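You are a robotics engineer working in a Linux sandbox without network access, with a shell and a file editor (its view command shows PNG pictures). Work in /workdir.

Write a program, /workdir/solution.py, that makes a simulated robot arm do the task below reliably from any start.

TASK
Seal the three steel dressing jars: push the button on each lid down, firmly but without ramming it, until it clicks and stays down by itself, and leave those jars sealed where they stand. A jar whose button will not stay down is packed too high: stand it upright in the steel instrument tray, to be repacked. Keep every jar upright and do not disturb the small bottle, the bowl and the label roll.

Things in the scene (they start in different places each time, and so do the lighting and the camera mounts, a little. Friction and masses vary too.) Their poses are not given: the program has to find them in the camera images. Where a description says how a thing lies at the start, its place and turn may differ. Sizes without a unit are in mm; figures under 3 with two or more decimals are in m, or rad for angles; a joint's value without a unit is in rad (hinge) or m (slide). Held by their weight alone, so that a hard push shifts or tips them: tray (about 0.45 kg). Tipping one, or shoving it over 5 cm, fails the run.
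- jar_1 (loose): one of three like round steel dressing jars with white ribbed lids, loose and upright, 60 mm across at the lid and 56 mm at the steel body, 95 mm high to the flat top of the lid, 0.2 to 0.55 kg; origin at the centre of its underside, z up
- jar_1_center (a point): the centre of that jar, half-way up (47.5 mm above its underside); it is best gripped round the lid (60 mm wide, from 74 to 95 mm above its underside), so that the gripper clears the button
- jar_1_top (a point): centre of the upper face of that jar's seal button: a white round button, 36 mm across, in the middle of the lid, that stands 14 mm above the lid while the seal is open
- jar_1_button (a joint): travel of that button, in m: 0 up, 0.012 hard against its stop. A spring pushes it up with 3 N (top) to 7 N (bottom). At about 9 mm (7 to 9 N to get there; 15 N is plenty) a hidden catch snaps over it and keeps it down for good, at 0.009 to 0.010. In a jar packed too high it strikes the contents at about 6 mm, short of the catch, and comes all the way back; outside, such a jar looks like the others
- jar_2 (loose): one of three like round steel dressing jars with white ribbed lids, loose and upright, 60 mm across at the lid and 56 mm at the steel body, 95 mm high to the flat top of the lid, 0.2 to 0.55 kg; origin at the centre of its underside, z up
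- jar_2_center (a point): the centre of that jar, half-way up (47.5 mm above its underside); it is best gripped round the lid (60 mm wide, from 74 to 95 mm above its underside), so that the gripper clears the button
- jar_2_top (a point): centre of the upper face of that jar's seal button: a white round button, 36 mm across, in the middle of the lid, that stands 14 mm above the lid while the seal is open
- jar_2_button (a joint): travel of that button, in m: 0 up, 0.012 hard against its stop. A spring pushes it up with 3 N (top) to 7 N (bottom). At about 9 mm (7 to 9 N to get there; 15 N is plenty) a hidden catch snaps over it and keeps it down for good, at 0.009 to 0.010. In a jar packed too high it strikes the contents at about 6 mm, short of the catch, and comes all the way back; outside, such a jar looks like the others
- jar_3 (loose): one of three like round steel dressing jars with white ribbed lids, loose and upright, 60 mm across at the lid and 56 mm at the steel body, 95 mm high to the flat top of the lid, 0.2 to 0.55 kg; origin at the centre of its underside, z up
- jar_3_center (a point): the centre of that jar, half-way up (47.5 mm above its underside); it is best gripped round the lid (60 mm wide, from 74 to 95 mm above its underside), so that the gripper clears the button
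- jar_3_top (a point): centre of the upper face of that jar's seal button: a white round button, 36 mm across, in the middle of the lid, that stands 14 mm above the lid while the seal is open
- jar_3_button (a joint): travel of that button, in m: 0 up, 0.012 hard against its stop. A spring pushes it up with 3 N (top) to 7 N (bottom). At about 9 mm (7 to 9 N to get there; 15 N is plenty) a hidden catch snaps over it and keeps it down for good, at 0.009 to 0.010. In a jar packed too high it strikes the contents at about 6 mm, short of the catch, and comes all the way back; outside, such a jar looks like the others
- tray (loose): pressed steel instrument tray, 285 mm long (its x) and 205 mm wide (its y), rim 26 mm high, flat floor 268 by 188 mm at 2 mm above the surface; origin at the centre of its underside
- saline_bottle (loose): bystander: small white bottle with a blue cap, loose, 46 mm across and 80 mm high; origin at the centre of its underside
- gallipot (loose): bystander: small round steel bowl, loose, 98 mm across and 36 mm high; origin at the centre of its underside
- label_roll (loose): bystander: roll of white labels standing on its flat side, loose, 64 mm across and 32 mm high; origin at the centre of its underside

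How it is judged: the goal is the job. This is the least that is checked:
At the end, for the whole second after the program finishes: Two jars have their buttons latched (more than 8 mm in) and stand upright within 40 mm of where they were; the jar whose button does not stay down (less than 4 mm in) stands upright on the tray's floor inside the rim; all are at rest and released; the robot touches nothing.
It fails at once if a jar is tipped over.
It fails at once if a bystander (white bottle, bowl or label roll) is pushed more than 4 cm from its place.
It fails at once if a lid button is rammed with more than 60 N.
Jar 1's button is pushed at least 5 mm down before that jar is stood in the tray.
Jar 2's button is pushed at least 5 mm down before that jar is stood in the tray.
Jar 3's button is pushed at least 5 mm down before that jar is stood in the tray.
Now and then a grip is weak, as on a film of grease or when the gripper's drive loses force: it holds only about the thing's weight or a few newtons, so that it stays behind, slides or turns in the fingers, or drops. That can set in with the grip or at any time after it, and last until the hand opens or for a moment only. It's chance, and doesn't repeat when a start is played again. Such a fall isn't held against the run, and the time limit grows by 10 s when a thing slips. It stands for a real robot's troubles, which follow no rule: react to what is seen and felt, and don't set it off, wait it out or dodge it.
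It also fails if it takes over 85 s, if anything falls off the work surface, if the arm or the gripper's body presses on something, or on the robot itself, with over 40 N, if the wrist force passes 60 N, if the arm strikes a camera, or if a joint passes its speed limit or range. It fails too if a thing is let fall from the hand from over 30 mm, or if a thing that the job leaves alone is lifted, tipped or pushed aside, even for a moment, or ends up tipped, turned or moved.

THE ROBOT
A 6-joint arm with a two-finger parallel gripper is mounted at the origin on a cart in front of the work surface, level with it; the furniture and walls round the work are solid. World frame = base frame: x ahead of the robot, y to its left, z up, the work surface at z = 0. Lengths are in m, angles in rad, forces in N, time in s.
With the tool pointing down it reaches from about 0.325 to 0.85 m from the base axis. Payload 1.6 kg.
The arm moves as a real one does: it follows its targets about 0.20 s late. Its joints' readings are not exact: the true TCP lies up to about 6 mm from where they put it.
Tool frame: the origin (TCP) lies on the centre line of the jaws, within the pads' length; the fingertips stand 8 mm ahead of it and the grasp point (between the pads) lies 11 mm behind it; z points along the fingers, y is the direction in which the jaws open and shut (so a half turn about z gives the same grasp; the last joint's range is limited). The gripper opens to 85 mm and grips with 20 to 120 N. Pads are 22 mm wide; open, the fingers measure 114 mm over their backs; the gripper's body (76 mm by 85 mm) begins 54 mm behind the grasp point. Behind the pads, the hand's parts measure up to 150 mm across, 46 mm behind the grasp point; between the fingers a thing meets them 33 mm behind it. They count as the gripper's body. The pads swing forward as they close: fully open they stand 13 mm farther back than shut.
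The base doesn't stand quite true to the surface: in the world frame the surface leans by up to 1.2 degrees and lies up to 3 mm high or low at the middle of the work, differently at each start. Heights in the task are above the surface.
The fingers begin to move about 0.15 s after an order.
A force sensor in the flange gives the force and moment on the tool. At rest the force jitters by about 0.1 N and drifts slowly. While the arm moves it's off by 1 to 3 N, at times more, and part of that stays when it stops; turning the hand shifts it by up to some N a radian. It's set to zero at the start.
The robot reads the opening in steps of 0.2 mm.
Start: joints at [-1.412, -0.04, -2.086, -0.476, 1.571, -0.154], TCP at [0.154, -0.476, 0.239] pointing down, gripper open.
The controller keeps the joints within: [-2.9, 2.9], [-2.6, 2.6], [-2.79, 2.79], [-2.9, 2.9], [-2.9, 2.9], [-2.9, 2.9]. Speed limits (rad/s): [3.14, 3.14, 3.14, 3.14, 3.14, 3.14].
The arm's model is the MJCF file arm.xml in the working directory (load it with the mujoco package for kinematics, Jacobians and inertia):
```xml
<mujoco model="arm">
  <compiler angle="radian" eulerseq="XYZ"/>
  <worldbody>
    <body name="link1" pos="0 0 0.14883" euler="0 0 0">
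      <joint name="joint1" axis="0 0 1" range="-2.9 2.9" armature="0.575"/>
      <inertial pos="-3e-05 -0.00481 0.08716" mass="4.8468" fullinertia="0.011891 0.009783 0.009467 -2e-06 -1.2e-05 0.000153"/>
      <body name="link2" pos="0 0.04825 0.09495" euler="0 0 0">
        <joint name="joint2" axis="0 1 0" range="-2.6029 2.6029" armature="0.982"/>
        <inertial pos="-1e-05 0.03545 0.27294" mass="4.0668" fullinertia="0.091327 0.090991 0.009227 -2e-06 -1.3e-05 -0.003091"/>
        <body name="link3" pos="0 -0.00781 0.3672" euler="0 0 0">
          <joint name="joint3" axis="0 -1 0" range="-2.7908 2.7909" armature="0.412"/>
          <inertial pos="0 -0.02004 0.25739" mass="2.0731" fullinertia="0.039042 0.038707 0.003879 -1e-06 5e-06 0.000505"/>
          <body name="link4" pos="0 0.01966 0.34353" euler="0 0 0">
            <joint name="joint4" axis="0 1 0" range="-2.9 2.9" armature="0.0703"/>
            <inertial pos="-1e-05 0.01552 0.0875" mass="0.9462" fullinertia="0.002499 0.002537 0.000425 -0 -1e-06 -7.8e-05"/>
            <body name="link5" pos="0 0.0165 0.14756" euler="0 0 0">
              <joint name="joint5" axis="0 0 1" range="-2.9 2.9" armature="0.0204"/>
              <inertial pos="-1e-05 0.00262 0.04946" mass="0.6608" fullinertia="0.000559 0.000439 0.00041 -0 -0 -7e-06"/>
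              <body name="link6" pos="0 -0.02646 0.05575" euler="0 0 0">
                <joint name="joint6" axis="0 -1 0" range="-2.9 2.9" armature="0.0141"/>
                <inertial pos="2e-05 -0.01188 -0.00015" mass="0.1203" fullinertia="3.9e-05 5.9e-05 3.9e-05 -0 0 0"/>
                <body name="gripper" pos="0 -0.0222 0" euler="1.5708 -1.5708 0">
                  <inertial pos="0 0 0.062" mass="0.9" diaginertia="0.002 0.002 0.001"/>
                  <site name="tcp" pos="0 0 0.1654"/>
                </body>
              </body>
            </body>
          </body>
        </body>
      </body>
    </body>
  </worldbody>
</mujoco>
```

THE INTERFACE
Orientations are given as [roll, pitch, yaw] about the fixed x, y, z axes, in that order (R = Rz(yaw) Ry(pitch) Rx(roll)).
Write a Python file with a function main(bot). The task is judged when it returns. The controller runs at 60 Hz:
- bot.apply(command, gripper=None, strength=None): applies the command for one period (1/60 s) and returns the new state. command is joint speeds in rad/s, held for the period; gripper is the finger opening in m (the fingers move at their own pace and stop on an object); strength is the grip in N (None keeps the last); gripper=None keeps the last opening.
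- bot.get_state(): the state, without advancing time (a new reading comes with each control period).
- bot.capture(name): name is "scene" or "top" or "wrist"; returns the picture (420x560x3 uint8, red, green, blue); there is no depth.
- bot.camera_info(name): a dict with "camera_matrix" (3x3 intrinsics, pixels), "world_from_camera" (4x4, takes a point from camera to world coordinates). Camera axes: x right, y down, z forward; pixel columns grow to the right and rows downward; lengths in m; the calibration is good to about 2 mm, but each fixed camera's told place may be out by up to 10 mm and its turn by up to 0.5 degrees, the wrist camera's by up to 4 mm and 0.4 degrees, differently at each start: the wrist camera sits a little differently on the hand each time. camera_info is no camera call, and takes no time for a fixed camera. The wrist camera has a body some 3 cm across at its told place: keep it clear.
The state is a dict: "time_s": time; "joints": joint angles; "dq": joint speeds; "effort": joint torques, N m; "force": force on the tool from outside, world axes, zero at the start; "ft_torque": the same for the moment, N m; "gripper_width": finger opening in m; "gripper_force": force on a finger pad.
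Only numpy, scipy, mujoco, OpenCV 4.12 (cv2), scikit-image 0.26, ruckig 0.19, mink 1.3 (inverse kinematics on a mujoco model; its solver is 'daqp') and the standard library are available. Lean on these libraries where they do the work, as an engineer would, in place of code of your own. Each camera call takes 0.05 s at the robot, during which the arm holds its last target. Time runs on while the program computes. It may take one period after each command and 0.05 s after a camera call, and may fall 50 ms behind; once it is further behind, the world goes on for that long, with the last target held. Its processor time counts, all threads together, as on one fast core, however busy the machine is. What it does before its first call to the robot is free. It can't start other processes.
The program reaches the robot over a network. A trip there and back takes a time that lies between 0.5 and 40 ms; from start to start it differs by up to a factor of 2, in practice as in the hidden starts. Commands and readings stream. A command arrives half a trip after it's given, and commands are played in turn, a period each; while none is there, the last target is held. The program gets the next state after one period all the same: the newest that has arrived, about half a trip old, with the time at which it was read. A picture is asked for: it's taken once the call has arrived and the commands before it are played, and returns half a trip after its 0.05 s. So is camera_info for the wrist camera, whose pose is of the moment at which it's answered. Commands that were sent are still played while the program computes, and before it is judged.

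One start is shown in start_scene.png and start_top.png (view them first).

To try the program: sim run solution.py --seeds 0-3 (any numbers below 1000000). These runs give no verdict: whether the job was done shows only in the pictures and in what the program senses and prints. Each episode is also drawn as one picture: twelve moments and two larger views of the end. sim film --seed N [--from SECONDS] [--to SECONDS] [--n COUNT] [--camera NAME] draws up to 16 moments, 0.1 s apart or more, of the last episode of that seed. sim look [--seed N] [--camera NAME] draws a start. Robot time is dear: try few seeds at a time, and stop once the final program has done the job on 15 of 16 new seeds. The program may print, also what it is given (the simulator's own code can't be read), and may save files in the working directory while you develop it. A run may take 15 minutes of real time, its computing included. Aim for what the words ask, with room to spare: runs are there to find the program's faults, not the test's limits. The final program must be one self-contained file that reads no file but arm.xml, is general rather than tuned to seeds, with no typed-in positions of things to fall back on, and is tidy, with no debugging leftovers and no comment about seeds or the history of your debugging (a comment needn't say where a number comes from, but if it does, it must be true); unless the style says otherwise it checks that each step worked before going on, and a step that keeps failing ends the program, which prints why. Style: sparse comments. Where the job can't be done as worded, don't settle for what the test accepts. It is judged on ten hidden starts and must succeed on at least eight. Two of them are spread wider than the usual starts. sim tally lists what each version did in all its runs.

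```bash
cd /workdir; ls -la; sim --help; sim run --help; sim look --help; sim film --help; nproc
```

View /workdir/start_scene.png

View /workdir/start_top.png

```text
total 644
drwxr-xr-x  3 agent agent   4096 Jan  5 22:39 .
drwxr-xr-x 23 root  root    4096 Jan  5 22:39 ..
-rw-r--r--  1 agent agent   2099 Jan  1  1970 arm.xml
drwxr-xr-x  2 agent agent   4096 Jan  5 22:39 pics
-rw-r--r--  1 agent agent 319028 Jan  1  1970 start_scene.png
-rw-r--r--  1 agent agent 322068 Jan  1  1970 start_top.png
usage: sim [-h] {run,look,film,tally} ...

positional arguments:
  {run,look,film,tally}

options:
  -h, --help            show this help message and exit
usage: sim run [-h] [--seeds SEEDS] [--film] program

positional arguments:
  program

options:
  -h, --help     show this help message and exit
  --seeds SEEDS
  --film
usage: sim look [-h] [--seed SEED] [--camera CAMERA]

options:
  -h, --help       show this help message and exit
  --seed SEED
  --camera CAMERA
usage: sim film [-h] [--seed SEED] [--from START] [--to STOP] [--n N]
                [--camera CAMERA]

options:
  -h, --help       show this help message and exit
  --seed SEED
  --from START
  --to STOP
  --n N
  --camera CAMERA
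4
```

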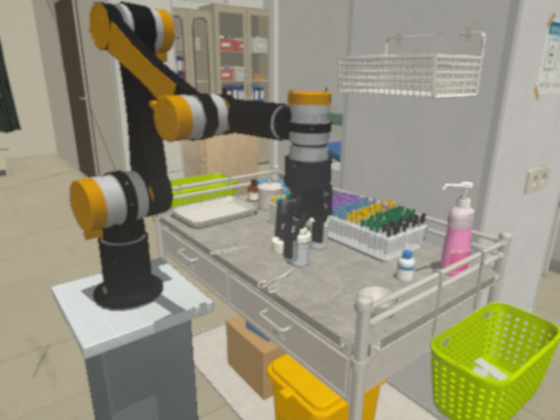

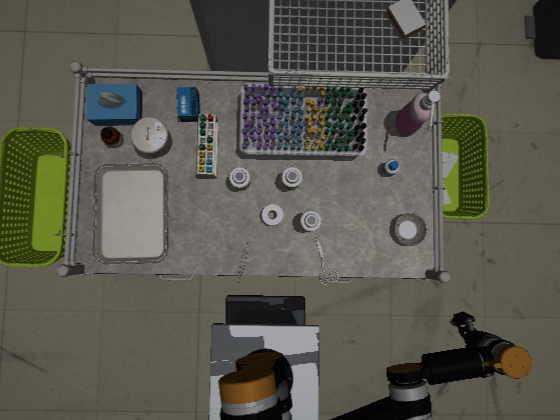

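```bash
cd /workdir; for s in 1 2 3 4 5 6; do sim look --seed $s --camera top; done; sim look --seed 1 --camera wrist; sim look --seed 1; ls pics; sim tally
```

```text
picture: /workdir/pics/look_1.png
picture: /workdir/pics/look_2.png
picture: /workdir/pics/look_3.png
picture: /workdir/pics/look_4.png
picture: /workdir/pics/look_5.png
picture: /workdir/pics/look_6.png
picture: /workdir/pics/look_7.png
picture: /workdir/pics/look_8.png
look_1.png
look_2.png
look_3.png
look_4.png
look_5.png
look_6.png
look_7.png
look_8.png
no runs yet
```

```bash
cd /workdir; python -c "
import cv2,numpy as np
I=[cv2.imread(f'pics/look_{i}.png') for i in range(1,9)]
print([i.shape for i in I])
I=[cv2.resize(i,(560,420)) for i in I]+[np.zeros((420,560,3),np.uint8)]
cv2.imwrite('m.png',np.vstack([np.hstack(I[i:i+3]) for i in (0,3,6)]))"
```

View /workdir/m.png

```text
[(420, 560, 3), (420, 560, 3), (420, 560, 3), (420, 560, 3), (420, 560, 3), (420, 560, 3), (420, 560, 3), (420, 560, 3)]
```

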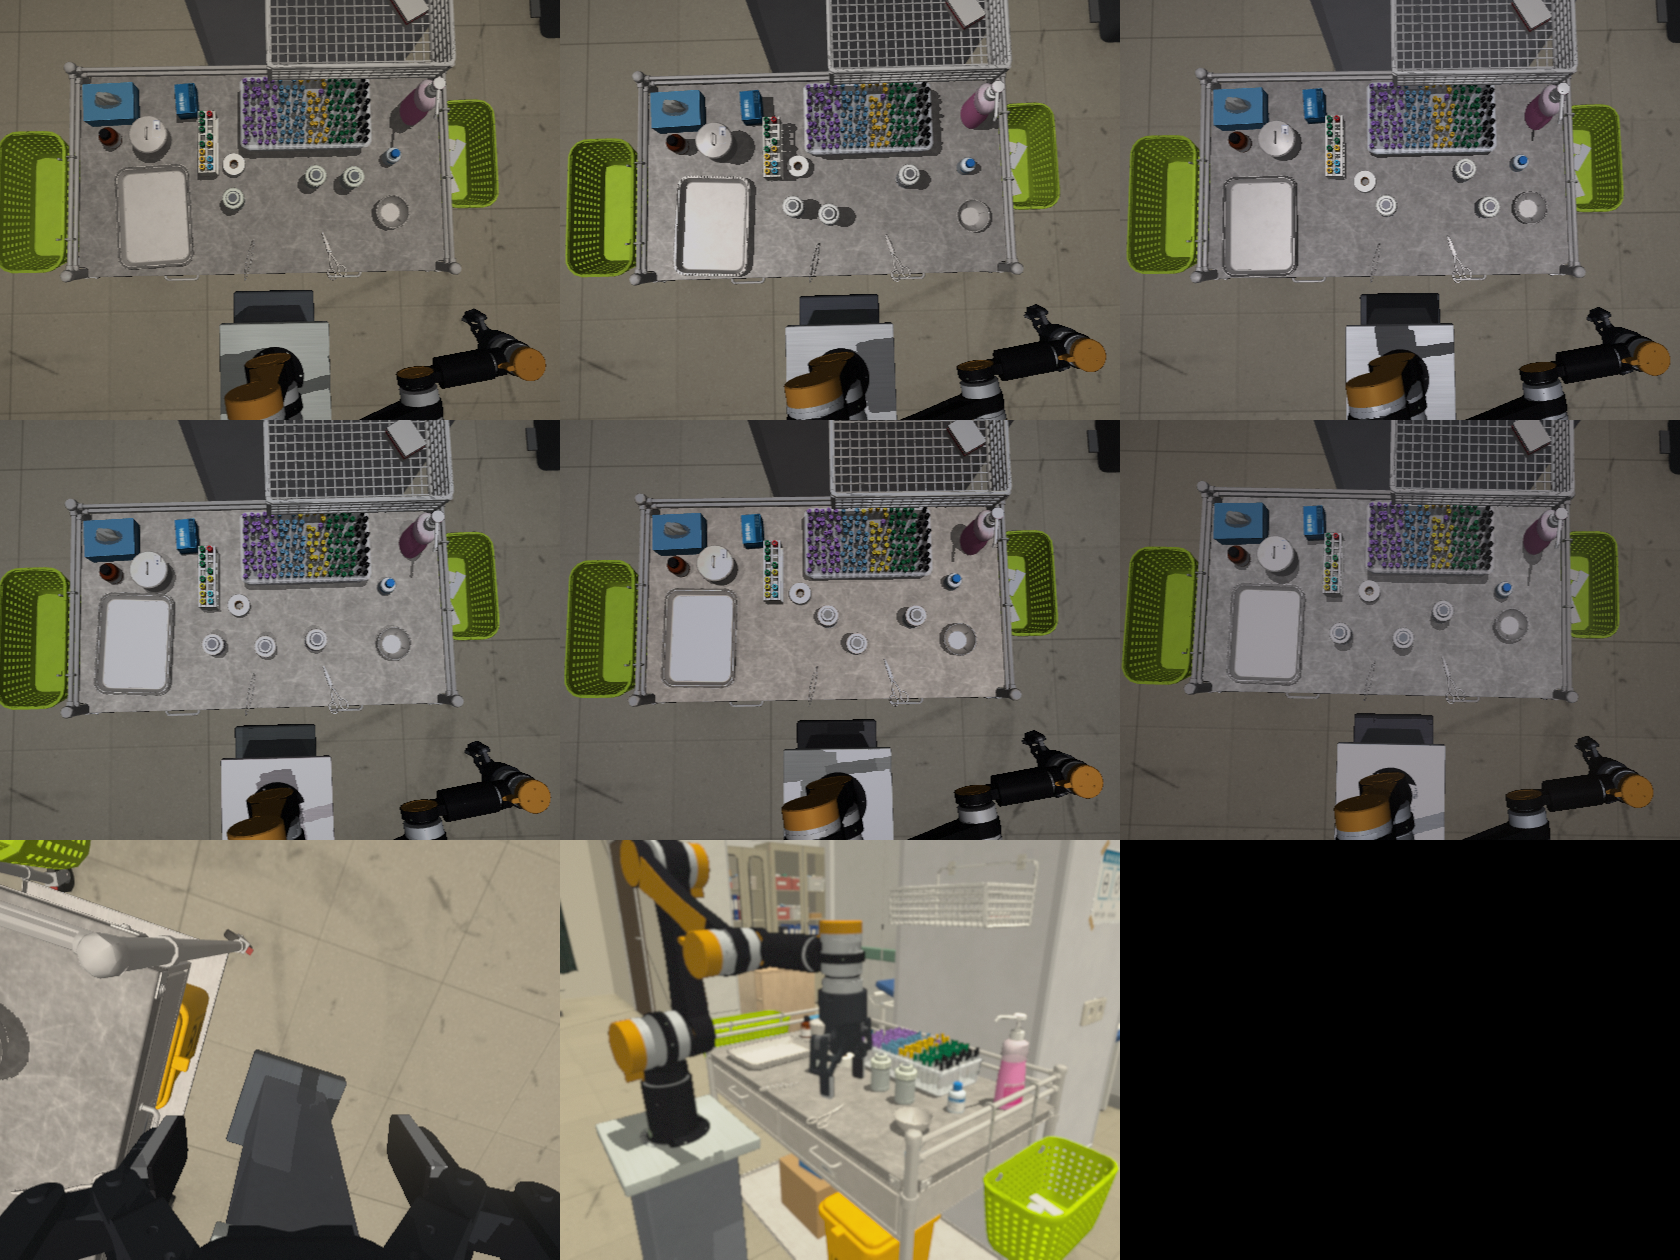

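```bash
cd /workdir; mkdir -p d; cat > p0.py <<'E'
import numpy as np, pickle, mujoco
def main(bot):
    np.set_printoptions(precision=4,suppress=True)
    s=bot.get_state(); print(s)
    m=mujoco.MjModel.from_xml_path('arm.xml'); d=mujoco.MjData(m); d.qpos[:]=s['joints']; mujoco.mj_kinematics(m,d)
    T=np.eye(4);T[:3,:3]=d.site_xmat[0].reshape(3,3);T[:3,3]=d.site_xpos[0];print(T)
    for c in ('scene','top','wrist'):
        i=bot.camera_info(c); print(c,i)
    print(np.linalg.inv(T)@np.array(i['world_from_camera']))
E
sim run p0.py --seeds 1; python -c "
import cv2,numpy as np
I=[cv2.resize(cv2.imread(f'pics/look_{i}.png')[130:290,80:440],None,fx=4,fy=4,interpolation=cv2.INTER_CUBIC) for i in (2,6)]
cv2.imwrite('m.png',np.vstack(I))"
```

View /workdir/m.png

```text
seed 1: ran (1.3 s)
  peaks (forces smoothed over 0.04 s; joint_speed as a share of its limit): {'wrist_N': 0.05, 'joint_speed': 0.0}
  printed:
    {'time_s': 0.0, 'joints': array([-1.413 , -0.038 , -2.0887, -0.4734,  1.569 , -0.1538]), 'dq': array([-0.0002,  0.0001, -0.0007, -0.0003,  0.0015,  0.001 ]), 'effort': array([  0.3043, -15.1122,  16.6273,  -4.3147,   0.0811,   0.0343]), 'force': array([0., 0., 0.]), 'ft_torque': array([0.0057, 0.0038, 0.0021]), 'gripper_force': 0.0, 'gripper_width': 0.08543200000000001}
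    [[ 0.3066 -0.9518 -0.0028  0.1527]
     [-0.9518 -0.3066  0.0061 -0.4746]
     [-0.0067  0.0008 -1.      0.2367]
     [ 0.      0.      0.      1.    ]]
    scene {'camera_matrix': array([[420.5785,   0.    , 280.018 ],
           [  0.    , 420.5785, 213.6776],
           [  0.    ,   0.    ,   1.    ]]), 'world_from_camera': array([[ 0.7902, -0.2166,  0.5733, -0.2278],
           [-0.6127, -0.2544,  0.7483, -0.975 ],
           [-0.0163, -0.9425, -0.3337,  0.5241],
           [ 0.    ,  0.    ,  0.    ,  1.    ]])}
    top {'camera_matrix': array([[471.5272,   0.    , 275.9284],
           [  0.    , 471.5272, 206.4675],
           [  0.    ,   0.    ,   1.    ]]), 'world_from_camera': array([[-0.0191, -0.9981,  0.059 ,  0.4011],
           [-0.9998,  0.0188, -0.0051,  0.0071],
           [ 0.004 , -0.0591, -0.9982,  1.3946],
           [ 0.    ,  0.    ,  0.    ,  1.    ]])}
    wrist {'camera_matrix': array([[344.9781,   0.    , 283.151 ],
           [  0.    , 344.9781, 207.8134],
           [  0.    ,   0.    ,   1.    ]]), 'world_from_camera': array([[-0.9518, -0.2913, -0.0959,  0.1801],
           [-0.3067,  0.9061,  0.2913, -0.5464],
           [ 0.002 ,  0.3067, -0.9518,  0.3709],
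           [ 0.    ,  0.    ,  0.    ,  1.    ]])}
    [[ 0.0001 -0.9538 -0.3003  0.0759]
     [ 1.     -0.0003  0.0012 -0.0039]
     [-0.0013 -0.3003  0.9538 -0.1347]
     [ 0.      0.      0.      1.    ]]
1 run
```

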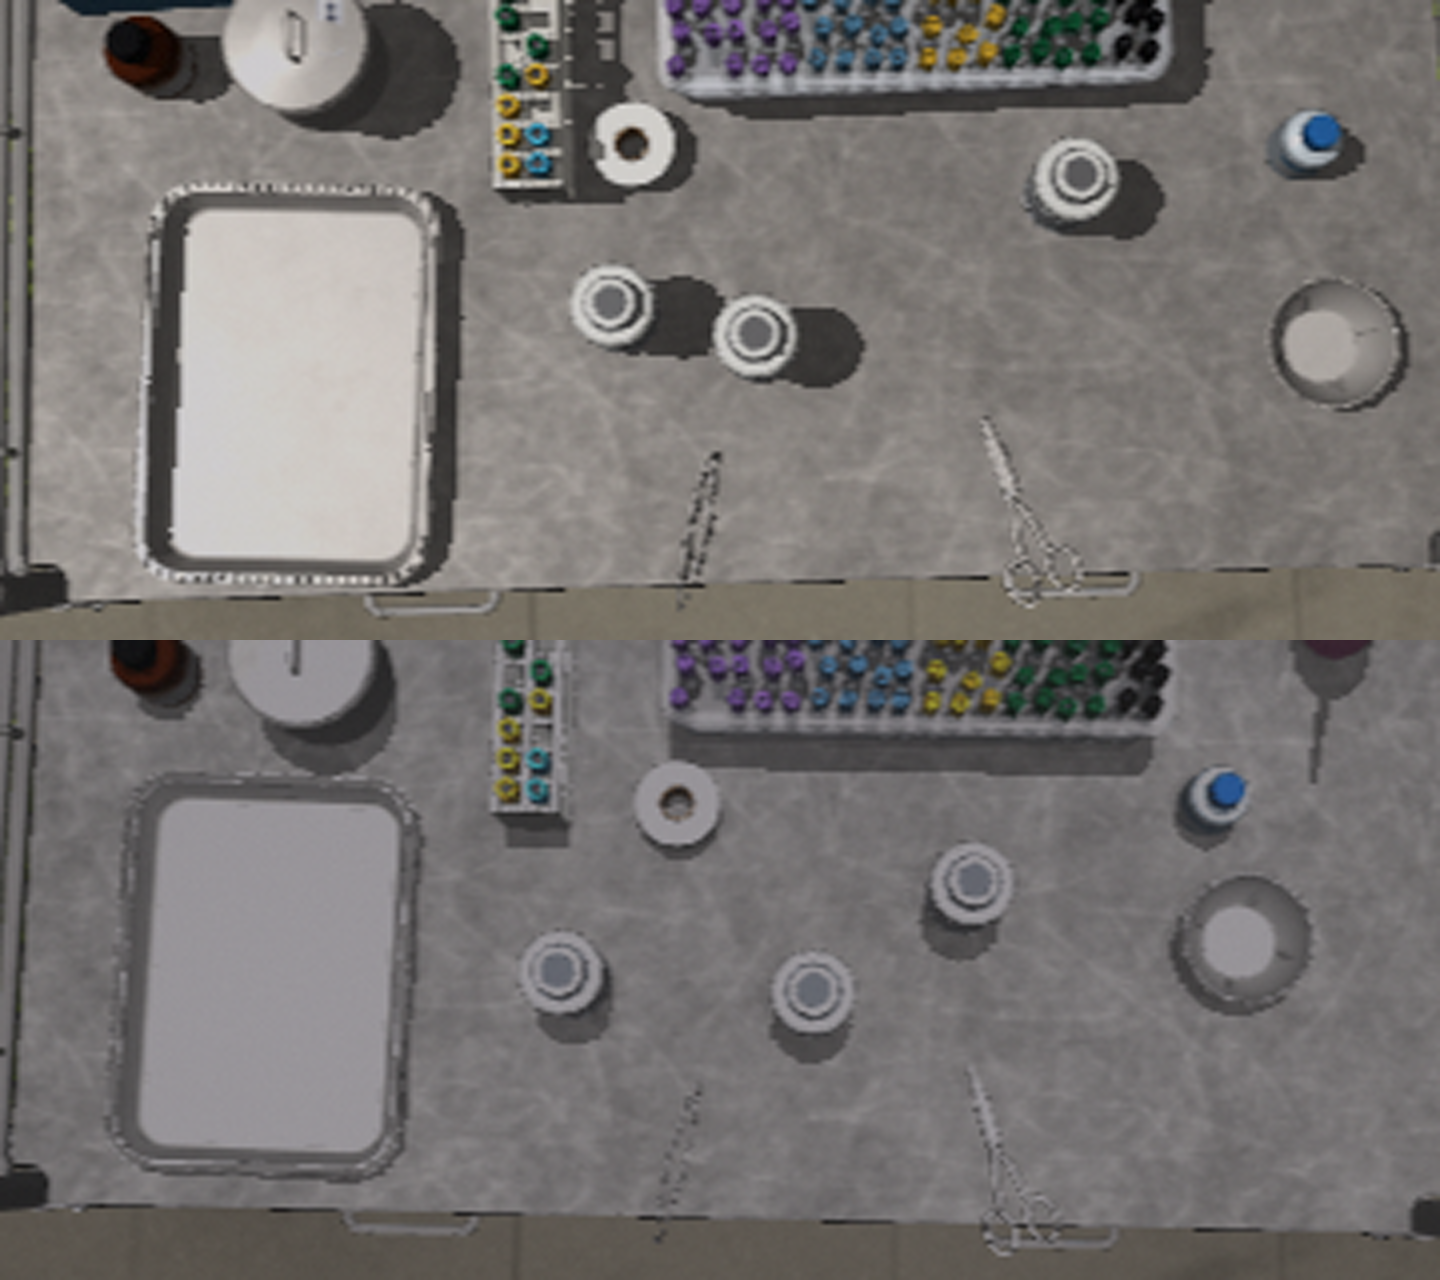

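```bash
cd /workdir; for s in $(seq 1 40); do p=$(sim look --seed $s --camera top | awk '{print $2}'); cp $p d/top_$s.png; done
cat > vis.py <<'E'
import cv2, numpy as np
from skimage.feature import peak_local_max
class View:
    def __init__(s,img,K,T): s.img=img.astype(np.float32); s.K=np.array(K); s.T=np.array(T)
    def plan(s,lo,n,step,z):
        G=np.array([[0,step,lo[0]],[step,0,lo[1]],[0,0,z],[0,0,1]])
        H=s.K@(np.linalg.inv(s.T)@G)[:3]
        return cv2.warpPerspective(s.img,H,(n[1],n[0]),flags=cv2.INTER_LINEAR|cv2.WARP_INVERSE_MAP)
K=[[471.5,0,276],[0,471.5,206.5],[0,0,1]]
T=[[-0.0191,-0.9981,0.059,0.4011],[-0.9998,0.0188,-0.0051,0.0071],[0.004,-0.0591,-0.9982,1.3946],[0,0,0,1]]
def top(s): return View(cv2.imread(f'd/top_{s}.png')[...,::-1],K,T)
LO=np.array([0.25,-0.6]);N=(300,600);ST=0.002
def rings(step,prof):
    n=int(prof[-1][0]/step); r=np.hypot(*np.mgrid[-n:n+1,-n:n+1])*step
    t=np.select([r<a for a,_ in prof],[b for _,b in prof],prof[-1][1]).astype(np.float32)
    return cv2.GaussianBlur(t,(0,0),0.8)
if __name__=='__main__':
  out=[]
  for s in range(1,41):
    v=top(s); P=v.plan(LO,N,ST,0.1); g=P.mean(2)
    t=rings(ST,[(0.012,0.1),(0.021,0.7),(0.030,1),(0.036,0)]); h=len(t)//2
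    sc=cv2.matchTemplate(np.pad(g,h,mode='edge'),t,cv2.TM_CCOEFF_NORMED)
    pk=peak_local_max(sc,min_distance=20,num_peaks=6)
    r=np.hypot(*np.mgrid[-h:h+1,-h:h+1])*ST
    txt=[]
    for i,j in pk:
        p=P[i-h:i+h+1,j-h:j+h+1]; c=p[r<0.011].mean(0)/p[(r>0.022)&(r<0.027)].mean(0)
        txt.append('%.2f(%.2f,%.2f c%.2f b%.2f)'%(sc[i,j],*(LO+ST*np.array([i,j])),c.mean(),c[2]/c[0]))
    print(s,*txt)
    out.append(cv2.imread(f'd/top_{s}.png')[120:290,70:450])
  cv2.imwrite('m.png',np.vstack([np.hstack(out[i:i+5]) for i in range(0,40,5)]))
E
python vis.py
```

View /workdir/m.png

```text
1 0.88(0.60,0.12 c0.39 b0.84) 0.73(0.51,0.12 c0.59 b1.10) 0.72(0.56,-0.11 c0.60 b1.09) 0.70(0.56,-0.22 c0.61 b1.09) 0.64(0.45,-0.31 c1.18 b1.01) 0.51(0.80,0.34 c0.98 b1.00)
2 0.86(0.59,0.10 c0.32 b0.82) 0.70(0.57,-0.20 c0.62 b1.02) 0.69(0.46,0.02 c0.60 b1.03) 0.63(0.45,-0.37 c1.12 b1.00) 0.60(0.48,0.12 c0.65 b1.03) 0.52(0.60,0.47 c0.94 b1.00)
3 0.90(0.55,0.09 c0.47 b0.89) 0.76(0.48,0.03 c0.72 b1.07) 0.75(0.58,-0.19 c0.71 b1.07) 0.72(0.47,-0.26 c0.71 b1.07) 0.60(0.47,-0.36 c1.22 b1.00) 0.50(0.34,0.32 c1.00 b1.00)
4 0.73(0.54,0.10 c0.53 b0.85) 0.72(0.43,0.03 c0.70 b1.05) 0.68(0.44,-0.11 c0.67 b1.05) 0.66(0.43,0.18 c0.67 b1.06) 0.65(0.43,-0.32 c1.13 b1.02) 0.50(0.76,0.34 c0.99 b1.00)
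5 0.70(0.57,0.10 c0.50 b0.80) 0.63(0.44,-0.33 c1.20 b1.05) 0.61(0.51,0.02 c0.76 b0.99) 0.60(0.43,-0.06 c0.76 b0.98) 0.58(0.51,-0.22 c0.74 b0.99) 0.50(0.76,0.14 c1.00 b1.00)
6 0.77(0.58,0.07 c0.52 b0.91) 0.67(0.45,-0.02 c0.75 b1.09) 0.64(0.52,-0.13 c0.76 b1.09) 0.61(0.48,-0.31 c1.16 b1.01) 0.59(0.46,0.16 c0.75 b1.10) 0.50(0.80,0.31 c0.99 b1.00)
7 0.86(0.48,0.19 c0.53 b0.88) 0.79(0.45,0.02 c0.62 b1.07) 0.75(0.55,0.07 c0.60 b1.06) 0.74(0.54,-0.20 c0.59 b1.07) 0.62(0.43,-0.36 c1.21 b1.01) 0.51(0.80,0.35 c0.98 b1.00)
8 0.75(0.57,0.10 c0.51 b0.78) 0.64(0.46,0.06 c0.82 b0.99) 0.63(0.40,-0.33 c1.17 b1.07) 0.61(0.55,-0.29 c0.77 b1.00) 0.60(0.43,-0.17 c0.79 b0.99) 0.50(0.77,0.33 c0.99 b1.00)
9 0.78(0.49,0.21 c0.42 b0.84) 0.63(0.41,-0.28 c0.74 b1.01) 0.63(0.41,-0.38 c1.18 b1.02) 0.61(0.54,-0.28 c0.77 b1.02) 0.60(0.53,0.07 c0.80 b1.02) 0.50(0.78,0.29 c0.99 b1.00)
10 0.89(0.57,0.10 c0.51 b0.89) 0.75(0.46,0.01 c0.68 b1.06) 0.74(0.52,-0.06 c0.66 b1.06) 0.70(0.41,-0.24 c0.67 b1.05) 0.60(0.45,-0.33 c1.24 b1.00) 0.49(0.52,0.31 c1.01 b1.00)
11 0.90(0.56,0.09 c0.33 b0.83) 0.67(0.47,-0.37 c0.66 b1.08) 0.64(0.46,0.16 c0.56 b1.12) 0.62(0.48,-0.02 c0.56 b1.12) 0.60(0.35,-0.40 c1.14 b1.00) 0.52(0.77,0.31 c0.98 b1.00)
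12 0.80(0.59,0.11 c0.50 b0.88) 0.65(0.43,-0.01 c0.65 b1.08) 0.64(0.53,-0.26 c0.65 b1.07) 0.63(0.42,-0.13 c0.66 b1.08) 0.60(0.46,-0.32 c1.23 b1.01) 0.50(0.79,0.31 c0.99 b1.00)
13 0.90(0.60,0.10 c0.45 b0.87) 0.81(0.47,-0.06 c0.63 b1.06) 0.81(0.49,0.10 c0.61 b1.07) 0.78(0.49,-0.27 c0.63 b1.07) 0.63(0.45,-0.37 c1.17 b1.00) 0.51(0.80,0.32 c0.98 b1.00)
14 0.90(0.53,0.08 c0.43 b0.85) 0.78(0.51,-0.16 c0.57 b1.09) 0.78(0.56,-0.02 c0.59 b1.08) 0.75(0.41,-0.20 c0.59 b1.09) 0.65(0.41,-0.34 c1.16 b1.00) 0.49(0.76,0.32 c0.98 b1.00)
15 0.68(0.39,-0.37 c1.12 b1.02) 0.66(0.57,0.08 c0.58 b0.88) 0.54(0.45,0.02 c0.82 b1.03) 0.51(0.61,-0.52 c1.12 b1.16) 0.51(0.52,-0.07 c0.81 b1.03) 0.50(0.69,-0.31 c0.97 b0.99)
16 0.77(0.56,0.08 c0.46 b0.85) 0.67(0.42,-0.09 c0.69 b1.03) 0.66(0.51,-0.01 c0.70 b1.04) 0.63(0.42,-0.38 c1.20 b1.03) 0.61(0.56,-0.16 c0.70 b1.05) 0.50(0.78,0.30 c0.99 b1.00)
17 0.87(0.57,0.09 c0.43 b0.81) 0.77(0.41,-0.03 c0.64 b1.04) 0.75(0.46,-0.13 c0.62 b1.04) 0.72(0.54,-0.19 c0.63 b1.06) 0.63(0.44,-0.33 c1.16 b1.00) 0.51(0.80,0.32 c0.98 b1.00)
18 0.89(0.59,0.09 c0.44 b0.86) 0.76(0.51,-0.20 c0.65 b1.06) 0.74(0.43,0.03 c0.66 b1.06) 0.74(0.54,-0.31 c0.66 b1.05) 0.62(0.43,-0.37 c1.17 b1.00) 0.52(0.60,0.46 c0.93 b1.00)
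19 0.87(0.58,0.10 c0.48 b0.86) 0.73(0.52,-0.20 c0.61 b1.01) 0.72(0.50,0.07 c0.61 b1.00) 0.68(0.36,-0.26 c0.65 b1.01) 0.60(0.46,-0.31 c1.24 b1.00) 0.50(0.61,-0.50 c1.12 b1.17)
20 0.88(0.55,0.12 c0.33 b0.80) 0.69(0.41,-0.08 c0.57 b1.05) 0.64(0.45,0.08 c0.59 b1.04) 0.61(0.39,-0.19 c0.60 b1.03) 0.58(0.49,-0.34 c1.19 b1.00) 0.51(0.66,0.33 c1.06 b1.00)
21 0.81(0.57,0.11 c0.46 b0.88) 0.66(0.45,0.18 c0.66 b1.00) 0.65(0.36,-0.35 c1.22 b1.01) 0.56(0.43,-0.18 c0.67 b1.02) 0.51(0.50,-0.36 c0.70 b1.02) 0.50(0.77,0.32 c0.99 b1.00)
22 0.77(0.57,0.09 c0.48 b0.81) 0.70(0.48,0.10 c0.70 b1.02) 0.67(0.47,-0.00 c0.69 b1.02) 0.66(0.51,-0.17 c0.68 b1.03) 0.62(0.37,-0.35 c1.18 b1.04) 0.50(0.77,0.30 c0.99 b1.00)
23 0.76(0.60,0.12 c0.42 b0.83) 0.74(0.57,-0.13 c0.73 b1.04) 0.72(0.42,-0.05 c0.66 b1.05) 0.68(0.49,-0.31 c0.72 b1.04) 0.67(0.38,-0.37 c1.10 b1.00) 0.51(0.80,0.32 c0.98 b1.00)
24 0.69(0.58,0.08 c0.46 b0.86) 0.67(0.43,-0.34 c1.12 b1.01) 0.60(0.42,-0.01 c0.81 b1.08) 0.53(0.56,-0.02 c0.81 b1.09) 0.53(0.45,-0.21 c0.81 b1.08) 0.51(0.32,0.20 c1.00 b1.00)
25 0.91(0.60,0.11 c0.33 b0.84) 0.75(0.54,0.04 c0.71 b1.03) 0.70(0.50,-0.08 c0.71 b1.03) 0.67(0.55,-0.32 c0.75 b1.02) 0.60(0.37,-0.36 c1.13 b1.00) 0.59(0.78,0.14 c0.98 b1.00)
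26 0.85(0.58,0.10 c0.48 b0.88) 0.74(0.43,-0.02 c0.70 b1.05) 0.73(0.53,-0.15 c0.65 b1.06) 0.73(0.52,-0.30 c0.65 b1.06) 0.61(0.43,-0.37 c1.19 b1.00) 0.51(0.59,0.47 c0.93 b1.00)
27 0.84(0.59,0.07 c0.41 b0.84) 0.72(0.47,-0.01 c0.67 b1.08) 0.69(0.53,-0.25 c0.70 b1.08) 0.69(0.48,-0.15 c0.69 b1.08) 0.62(0.45,-0.32 c1.25 b1.00) 0.50(0.80,0.32 c0.99 b1.00)
28 0.82(0.59,0.12 c0.39 b0.88) 0.74(0.56,0.03 c0.70 b1.10) 0.70(0.48,-0.02 c0.70 b1.11) 0.64(0.50,-0.14 c0.73 b1.11) 0.63(0.41,-0.30 c1.20 b0.99) 0.51(0.78,0.34 c0.99 b1.00)
29 0.91(0.53,0.09 c0.44 b0.86) 0.83(0.44,0.03 c0.57 b1.02) 0.79(0.50,-0.10 c0.58 b1.03) 0.77(0.52,-0.29 c0.59 b1.03) 0.62(0.41,-0.38 c1.18 b1.00) 0.51(0.76,0.31 c0.99 b1.00)
30 0.88(0.60,0.09 c0.35 b0.85) 0.72(0.50,0.10 c0.60 b1.07) 0.69(0.41,-0.05 c0.59 b1.08) 0.69(0.45,-0.36 c1.20 b1.00) 0.65(0.48,-0.24 c0.61 b1.07) 0.51(0.69,0.30 c1.01 b1.01)
31 0.82(0.58,0.11 c0.34 b0.79) 0.68(0.57,-0.16 c0.83 b0.98) 0.63(0.41,-0.35 c1.23 b1.04) 0.59(0.52,0.01 c0.78 b0.98) 0.51(0.46,-0.27 c0.76 b0.98) 0.51(0.79,0.32 c0.99 b1.00)
32 0.69(0.56,0.09 c0.57 b0.91) 0.65(0.40,-0.30 c1.16 b1.00) 0.52(0.51,-0.14 c0.73 b1.10) 0.51(0.31,0.22 c0.99 b1.00) 0.51(0.50,-0.26 c0.71 b1.10) 0.51(0.78,0.33 c0.98 b1.00)
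33 0.83(0.54,-0.00 c0.39 b0.89) 0.71(0.50,0.10 c0.61 b1.15) 0.70(0.52,-0.14 c0.62 b1.14) 0.70(0.39,-0.39 c1.15 b0.98) 0.61(0.42,-0.27 c0.61 b1.15) 0.53(0.58,-0.52 c1.09 b1.12)
34 0.87(0.60,0.11 c0.47 b0.83) 0.71(0.50,0.14 c0.67 b0.99) 0.69(0.49,-0.15 c0.69 b1.00) 0.64(0.41,-0.30 c1.16 b1.04) 0.62(0.54,-0.35 c0.71 b1.00) 0.49(0.79,0.33 c0.98 b1.00)
35 0.86(0.58,0.11 c0.44 b0.84) 0.69(0.48,0.12 c0.70 b1.01) 0.69(0.44,0.02 c0.72 b1.01) 0.68(0.46,-0.31 c0.68 b1.02) 0.63(0.39,-0.37 c1.15 b1.00) 0.54(0.40,0.50 c1.00 b1.00)
36 0.81(0.55,0.05 c0.45 b0.82) 0.75(0.48,-0.03 c0.65 b1.01) 0.68(0.52,-0.17 c0.66 b1.01) 0.67(0.44,-0.30 c0.66 b1.00) 0.64(0.38,-0.40 c1.15 b1.03) 0.55(0.39,0.48 c1.00 b1.00)
37 0.80(0.58,0.09 c0.46 b0.87) 0.72(0.43,0.12 c0.64 b1.08) 0.72(0.50,-0.28 c0.62 b1.08) 0.71(0.37,-0.34 c0.61 b1.08) 0.60(0.51,-0.37 c1.20 b1.00) 0.51(0.78,0.30 c0.98 b1.00)
38 0.80(0.55,0.07 c0.47 b0.88) 0.68(0.52,-0.06 c0.63 b1.08) 0.68(0.46,-0.19 c0.64 b1.08) 0.67(0.41,-0.03 c0.66 b1.08) 0.63(0.40,-0.34 c1.16 b1.02) 0.52(0.59,-0.52 c1.10 b1.12)
39 0.80(0.59,0.09 c0.50 b0.84) 0.72(0.54,-0.20 c0.67 b1.04) 0.68(0.54,-0.39 c0.64 b1.04) 0.68(0.47,0.11 c0.67 b1.04) 0.62(0.42,-0.37 c1.16 b1.02) 0.52(0.61,0.46 c0.93 b1.00)
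40 0.82(0.46,0.15 c0.46 b0.88) 0.80(0.46,-0.10 c0.69 b1.05) 0.79(0.48,-0.27 c0.67 b1.05) 0.77(0.54,0.04 c0.70 b1.05) 0.65(0.37,-0.39 c1.14 b1.00) 0.51(0.58,-0.54 c1.11 b1.12)
```

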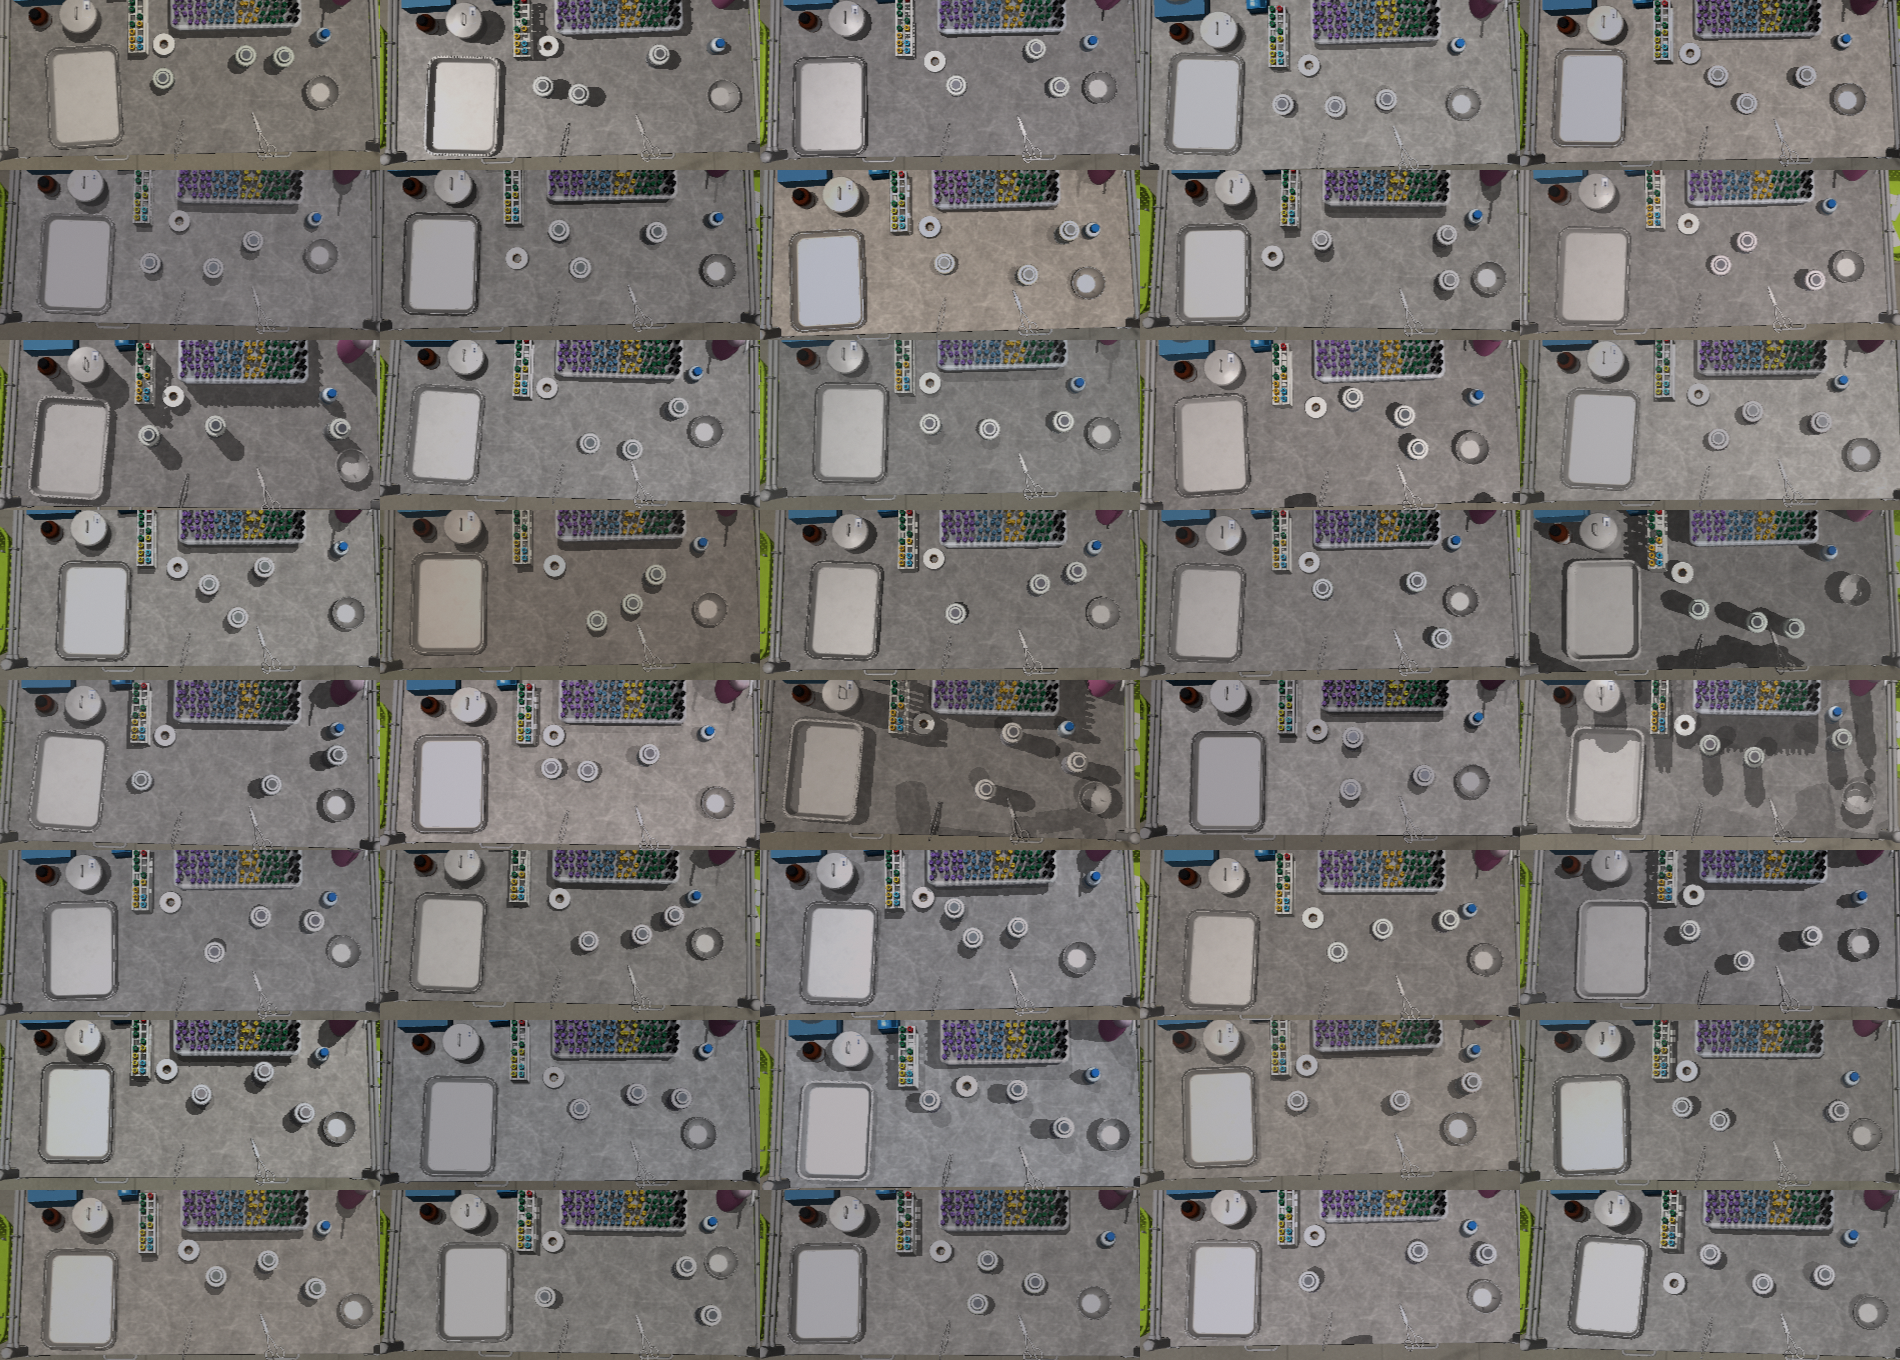

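```bash
cd /workdir; cat > v2.py <<'E'
from vis import *
import time
def cands(v,prof,z=0.105):
    P=v.plan(LO,N,ST,z); g=np.log(P.mean(2)+10)
    t=rings(ST,prof); h=len(t)//2
    sc=cv2.matchTemplate(np.pad(g,h,mode='edge'),t,cv2.TM_CCOEFF_NORMED)
    r=np.hypot(*np.mgrid[-h:h+1,-h:h+1])*ST
    o=[]
    for i,j in peak_local_max(sc,min_distance=20,num_peaks=25):
        p=P[i-h:i+h+1,j-h:j+h+1]; c=p[r<0.011].mean(0)/p[(r>0.022)&(r<0.027)].mean(0)
        if c.mean()<0.9 and c[2]/c[0]>0.945: o.append((sc[i,j],p.mean(2),r))
    return o
A=[]
for s in range(1,41):
    o=cands(top(s),[(0.012,0.1),(0.021,0.7),(0.030,1),(0.036,0)])
    for sc,p,r in o[:3]: A.append(p/p.mean())
m=np.mean(A,0)
print([(k,round(float(m[abs(r*1000-k)<1].mean()),2)) for k in range(0,40,2)])
for s in range(1,41):
    print(s,[round(float(x[0]),2) for x in cands(top(s),[(0.012,0.1),(0.017,1),(0.021,0.3),(0.030,1),(0.034,0)])[:5]])
out=[]
for s in range(1,41):
    t0=time.time();v=top(s);st=0.004;lo=np.array([0.1,-0.8]);g=np.log(v.plan(lo,(220,400),st,0.002).mean(2)+10)
    g=cv2.GaussianBlur(g,(0,0),1);gx,gy=np.gradient(g);n=np.hypot(gx,gy)+0.02;gx/=n;gy/=n
    X,Y=np.mgrid[-42:43,-42:43]*st;best=[]
    for a in np.radians(np.arange(-90,90,4)):
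        u=X*np.cos(a)+Y*np.sin(a);w=-X*np.sin(a)+Y*np.cos(a)
        t=cv2.GaussianBlur(((abs(u)<0.129)&(abs(w)<0.089)).astype(np.float32),(0,0),1);tx,ty=np.gradient(t)
        sc=(cv2.filter2D(gx,-1,tx)+cv2.filter2D(gy,-1,ty))/np.hypot(tx,ty).sum()
        best.append(sc)
    best=np.array(best);k,i,j=np.unravel_index(best.argmax(),best.shape);b=best.max(0);mx=b[i,j];b[max(i-15,0):i+15,max(j-15,0):j+15]=0
    print(s,round(mx,2),round(b.max(),2),lo+st*np.array([i,j]),k*4-90,round(time.time()-t0,2))
E
python v2.py
```

```text
[(0, 0.84), (2, 0.84), (4, 0.84), (6, 0.85), (8, 0.88), (10, 1.0), (12, 1.18), (14, 1.28), (16, 1.17), (18, 1.03), (20, 1.14), (22, 1.32), (24, 1.38), (26, 1.28), (28, 1.09), (30, 0.92), (32, 0.82), (34, 0.8), (36, 0.82), (38, 0.84)]
1 [0.71, 0.69, 0.68]
2 [0.69, 0.67, 0.58]
3 [0.75, 0.7, 0.68]
4 [0.72, 0.67, 0.65, 0.4]
5 [0.58, 0.58, 0.55]
6 [0.67, 0.61, 0.57]
7 [0.79, 0.72, 0.68]
8 [0.62, 0.58, 0.58, 0.41]
9 [0.6, 0.58, 0.57]
10 [0.71, 0.71, 0.69]
11 [0.64, 0.63, 0.62]
12 [0.63, 0.62, 0.61]
13 [0.81, 0.81, 0.78]
14 [0.74, 0.74, 0.72, 0.39]
15 [0.56, 0.5, 0.47]
16 [0.65, 0.63, 0.56]
17 [0.76, 0.74, 0.7, 0.41]
18 [0.74, 0.71, 0.68, 0.38]
19 [0.7, 0.68, 0.66]
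20 [0.69, 0.61, 0.6, 0.41]
21 [0.65, 0.53, 0.48]
22 [0.68, 0.68, 0.64, 0.39]
23 [0.72, 0.72, 0.66]
24 [0.6, 0.53, 0.52]
25 [0.77, 0.71, 0.66]
26 [0.71, 0.71, 0.69]
27 [0.68, 0.66, 0.65]
28 [0.72, 0.68, 0.61]
29 [0.84, 0.76, 0.74]
30 [0.7, 0.68, 0.62]
31 [0.64, 0.55, 0.48]
32 [0.51, 0.5, 0.48, 0.4]
33 [0.71, 0.66, 0.61]
34 [0.72, 0.69, 0.6]
35 [0.67, 0.66, 0.66]
36 [0.75, 0.65, 0.64]
37 [0.71, 0.68, 0.68, 0.4, 0.4]
38 [0.68, 0.67, 0.67]
39 [0.7, 0.67, 0.66]
40 [0.78, 0.76, 0.74]
1 0.77 0.48 [0.46  0.356] 2 0.53
2 0.76 0.48 [0.436 0.356] -2 0.53
3 0.82 0.45 [0.436 0.4  ] -2 0.52
4 0.78 0.53 [0.44  0.416] -2 0.51
5 0.74 0.55 [0.46 0.4 ] -2 0.52
6 0.74 0.48 [0.472 0.38 ] -2 0.53
7 0.8 0.54 [0.468 0.424] -2 0.54
8 0.8 0.52 [0.42  0.408] 2 0.57
9 0.8 0.5 [0.44  0.388] -2 0.53
10 0.74 0.55 [0.436 0.392] -2 0.54
11 0.77 0.46 [0.428 0.392] -6 0.53
12 0.74 0.38 [0.468 0.412] -6 0.53
13 0.8 0.45 [0.472 0.336] -2 0.56
14 0.77 0.49 [0.436 0.396] 2 0.54
15 0.73 0.39 [0.456 0.368] -6 0.56
16 0.81 0.41 [0.448 0.328] -2 0.56
17 0.79 0.49 [0.472 0.404] -2 0.54
18 0.8 0.51 [0.452 0.356] -6 0.56
19 0.76 0.51 [0.444 0.408] -2 0.55
20 0.65 0.46 [0.452 0.372] -2 0.54
21 0.71 0.47 [0.448 0.404] -6 0.53
22 0.8 0.48 [0.44 0.4 ] -2 0.58
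23 0.71 0.49 [0.48 0.4 ] -6 0.52
24 0.8 0.56 [0.448 0.348] -2 0.57
25 0.66 0.46 [0.444 0.352] -2 0.55
26 0.77 0.4 [0.452 0.368] -2 0.59
27 0.78 0.45 [0.472 0.404] -2 0.54
28 0.8 0.43 [0.444 0.372] -2 0.54
29 0.78 0.5 [0.424 0.368] -2 0.55
30 0.57 0.48 [0.452 0.332] -2 0.53
31 0.83 0.46 [0.472 0.38 ] -2 0.53
32 0.77 0.42 [0.436 0.372] -2 0.56
33 0.58 0.48 [0.42  0.384] -2 0.55
34 0.79 0.57 [0.46  0.372] 2 0.6
35 0.81 0.47 [0.436 0.396] 2 0.54
36 0.8 0.43 [0.424 0.368] -2 0.57
37 0.78 0.49 [0.444 0.328] -2 0.56
38 0.81 0.5 [0.444 0.408] -2 0.56
39 0.76 0.53 [0.452 0.36 ] -2 0.55
40 0.83 0.41 [0.46  0.344] -6 0.57
```

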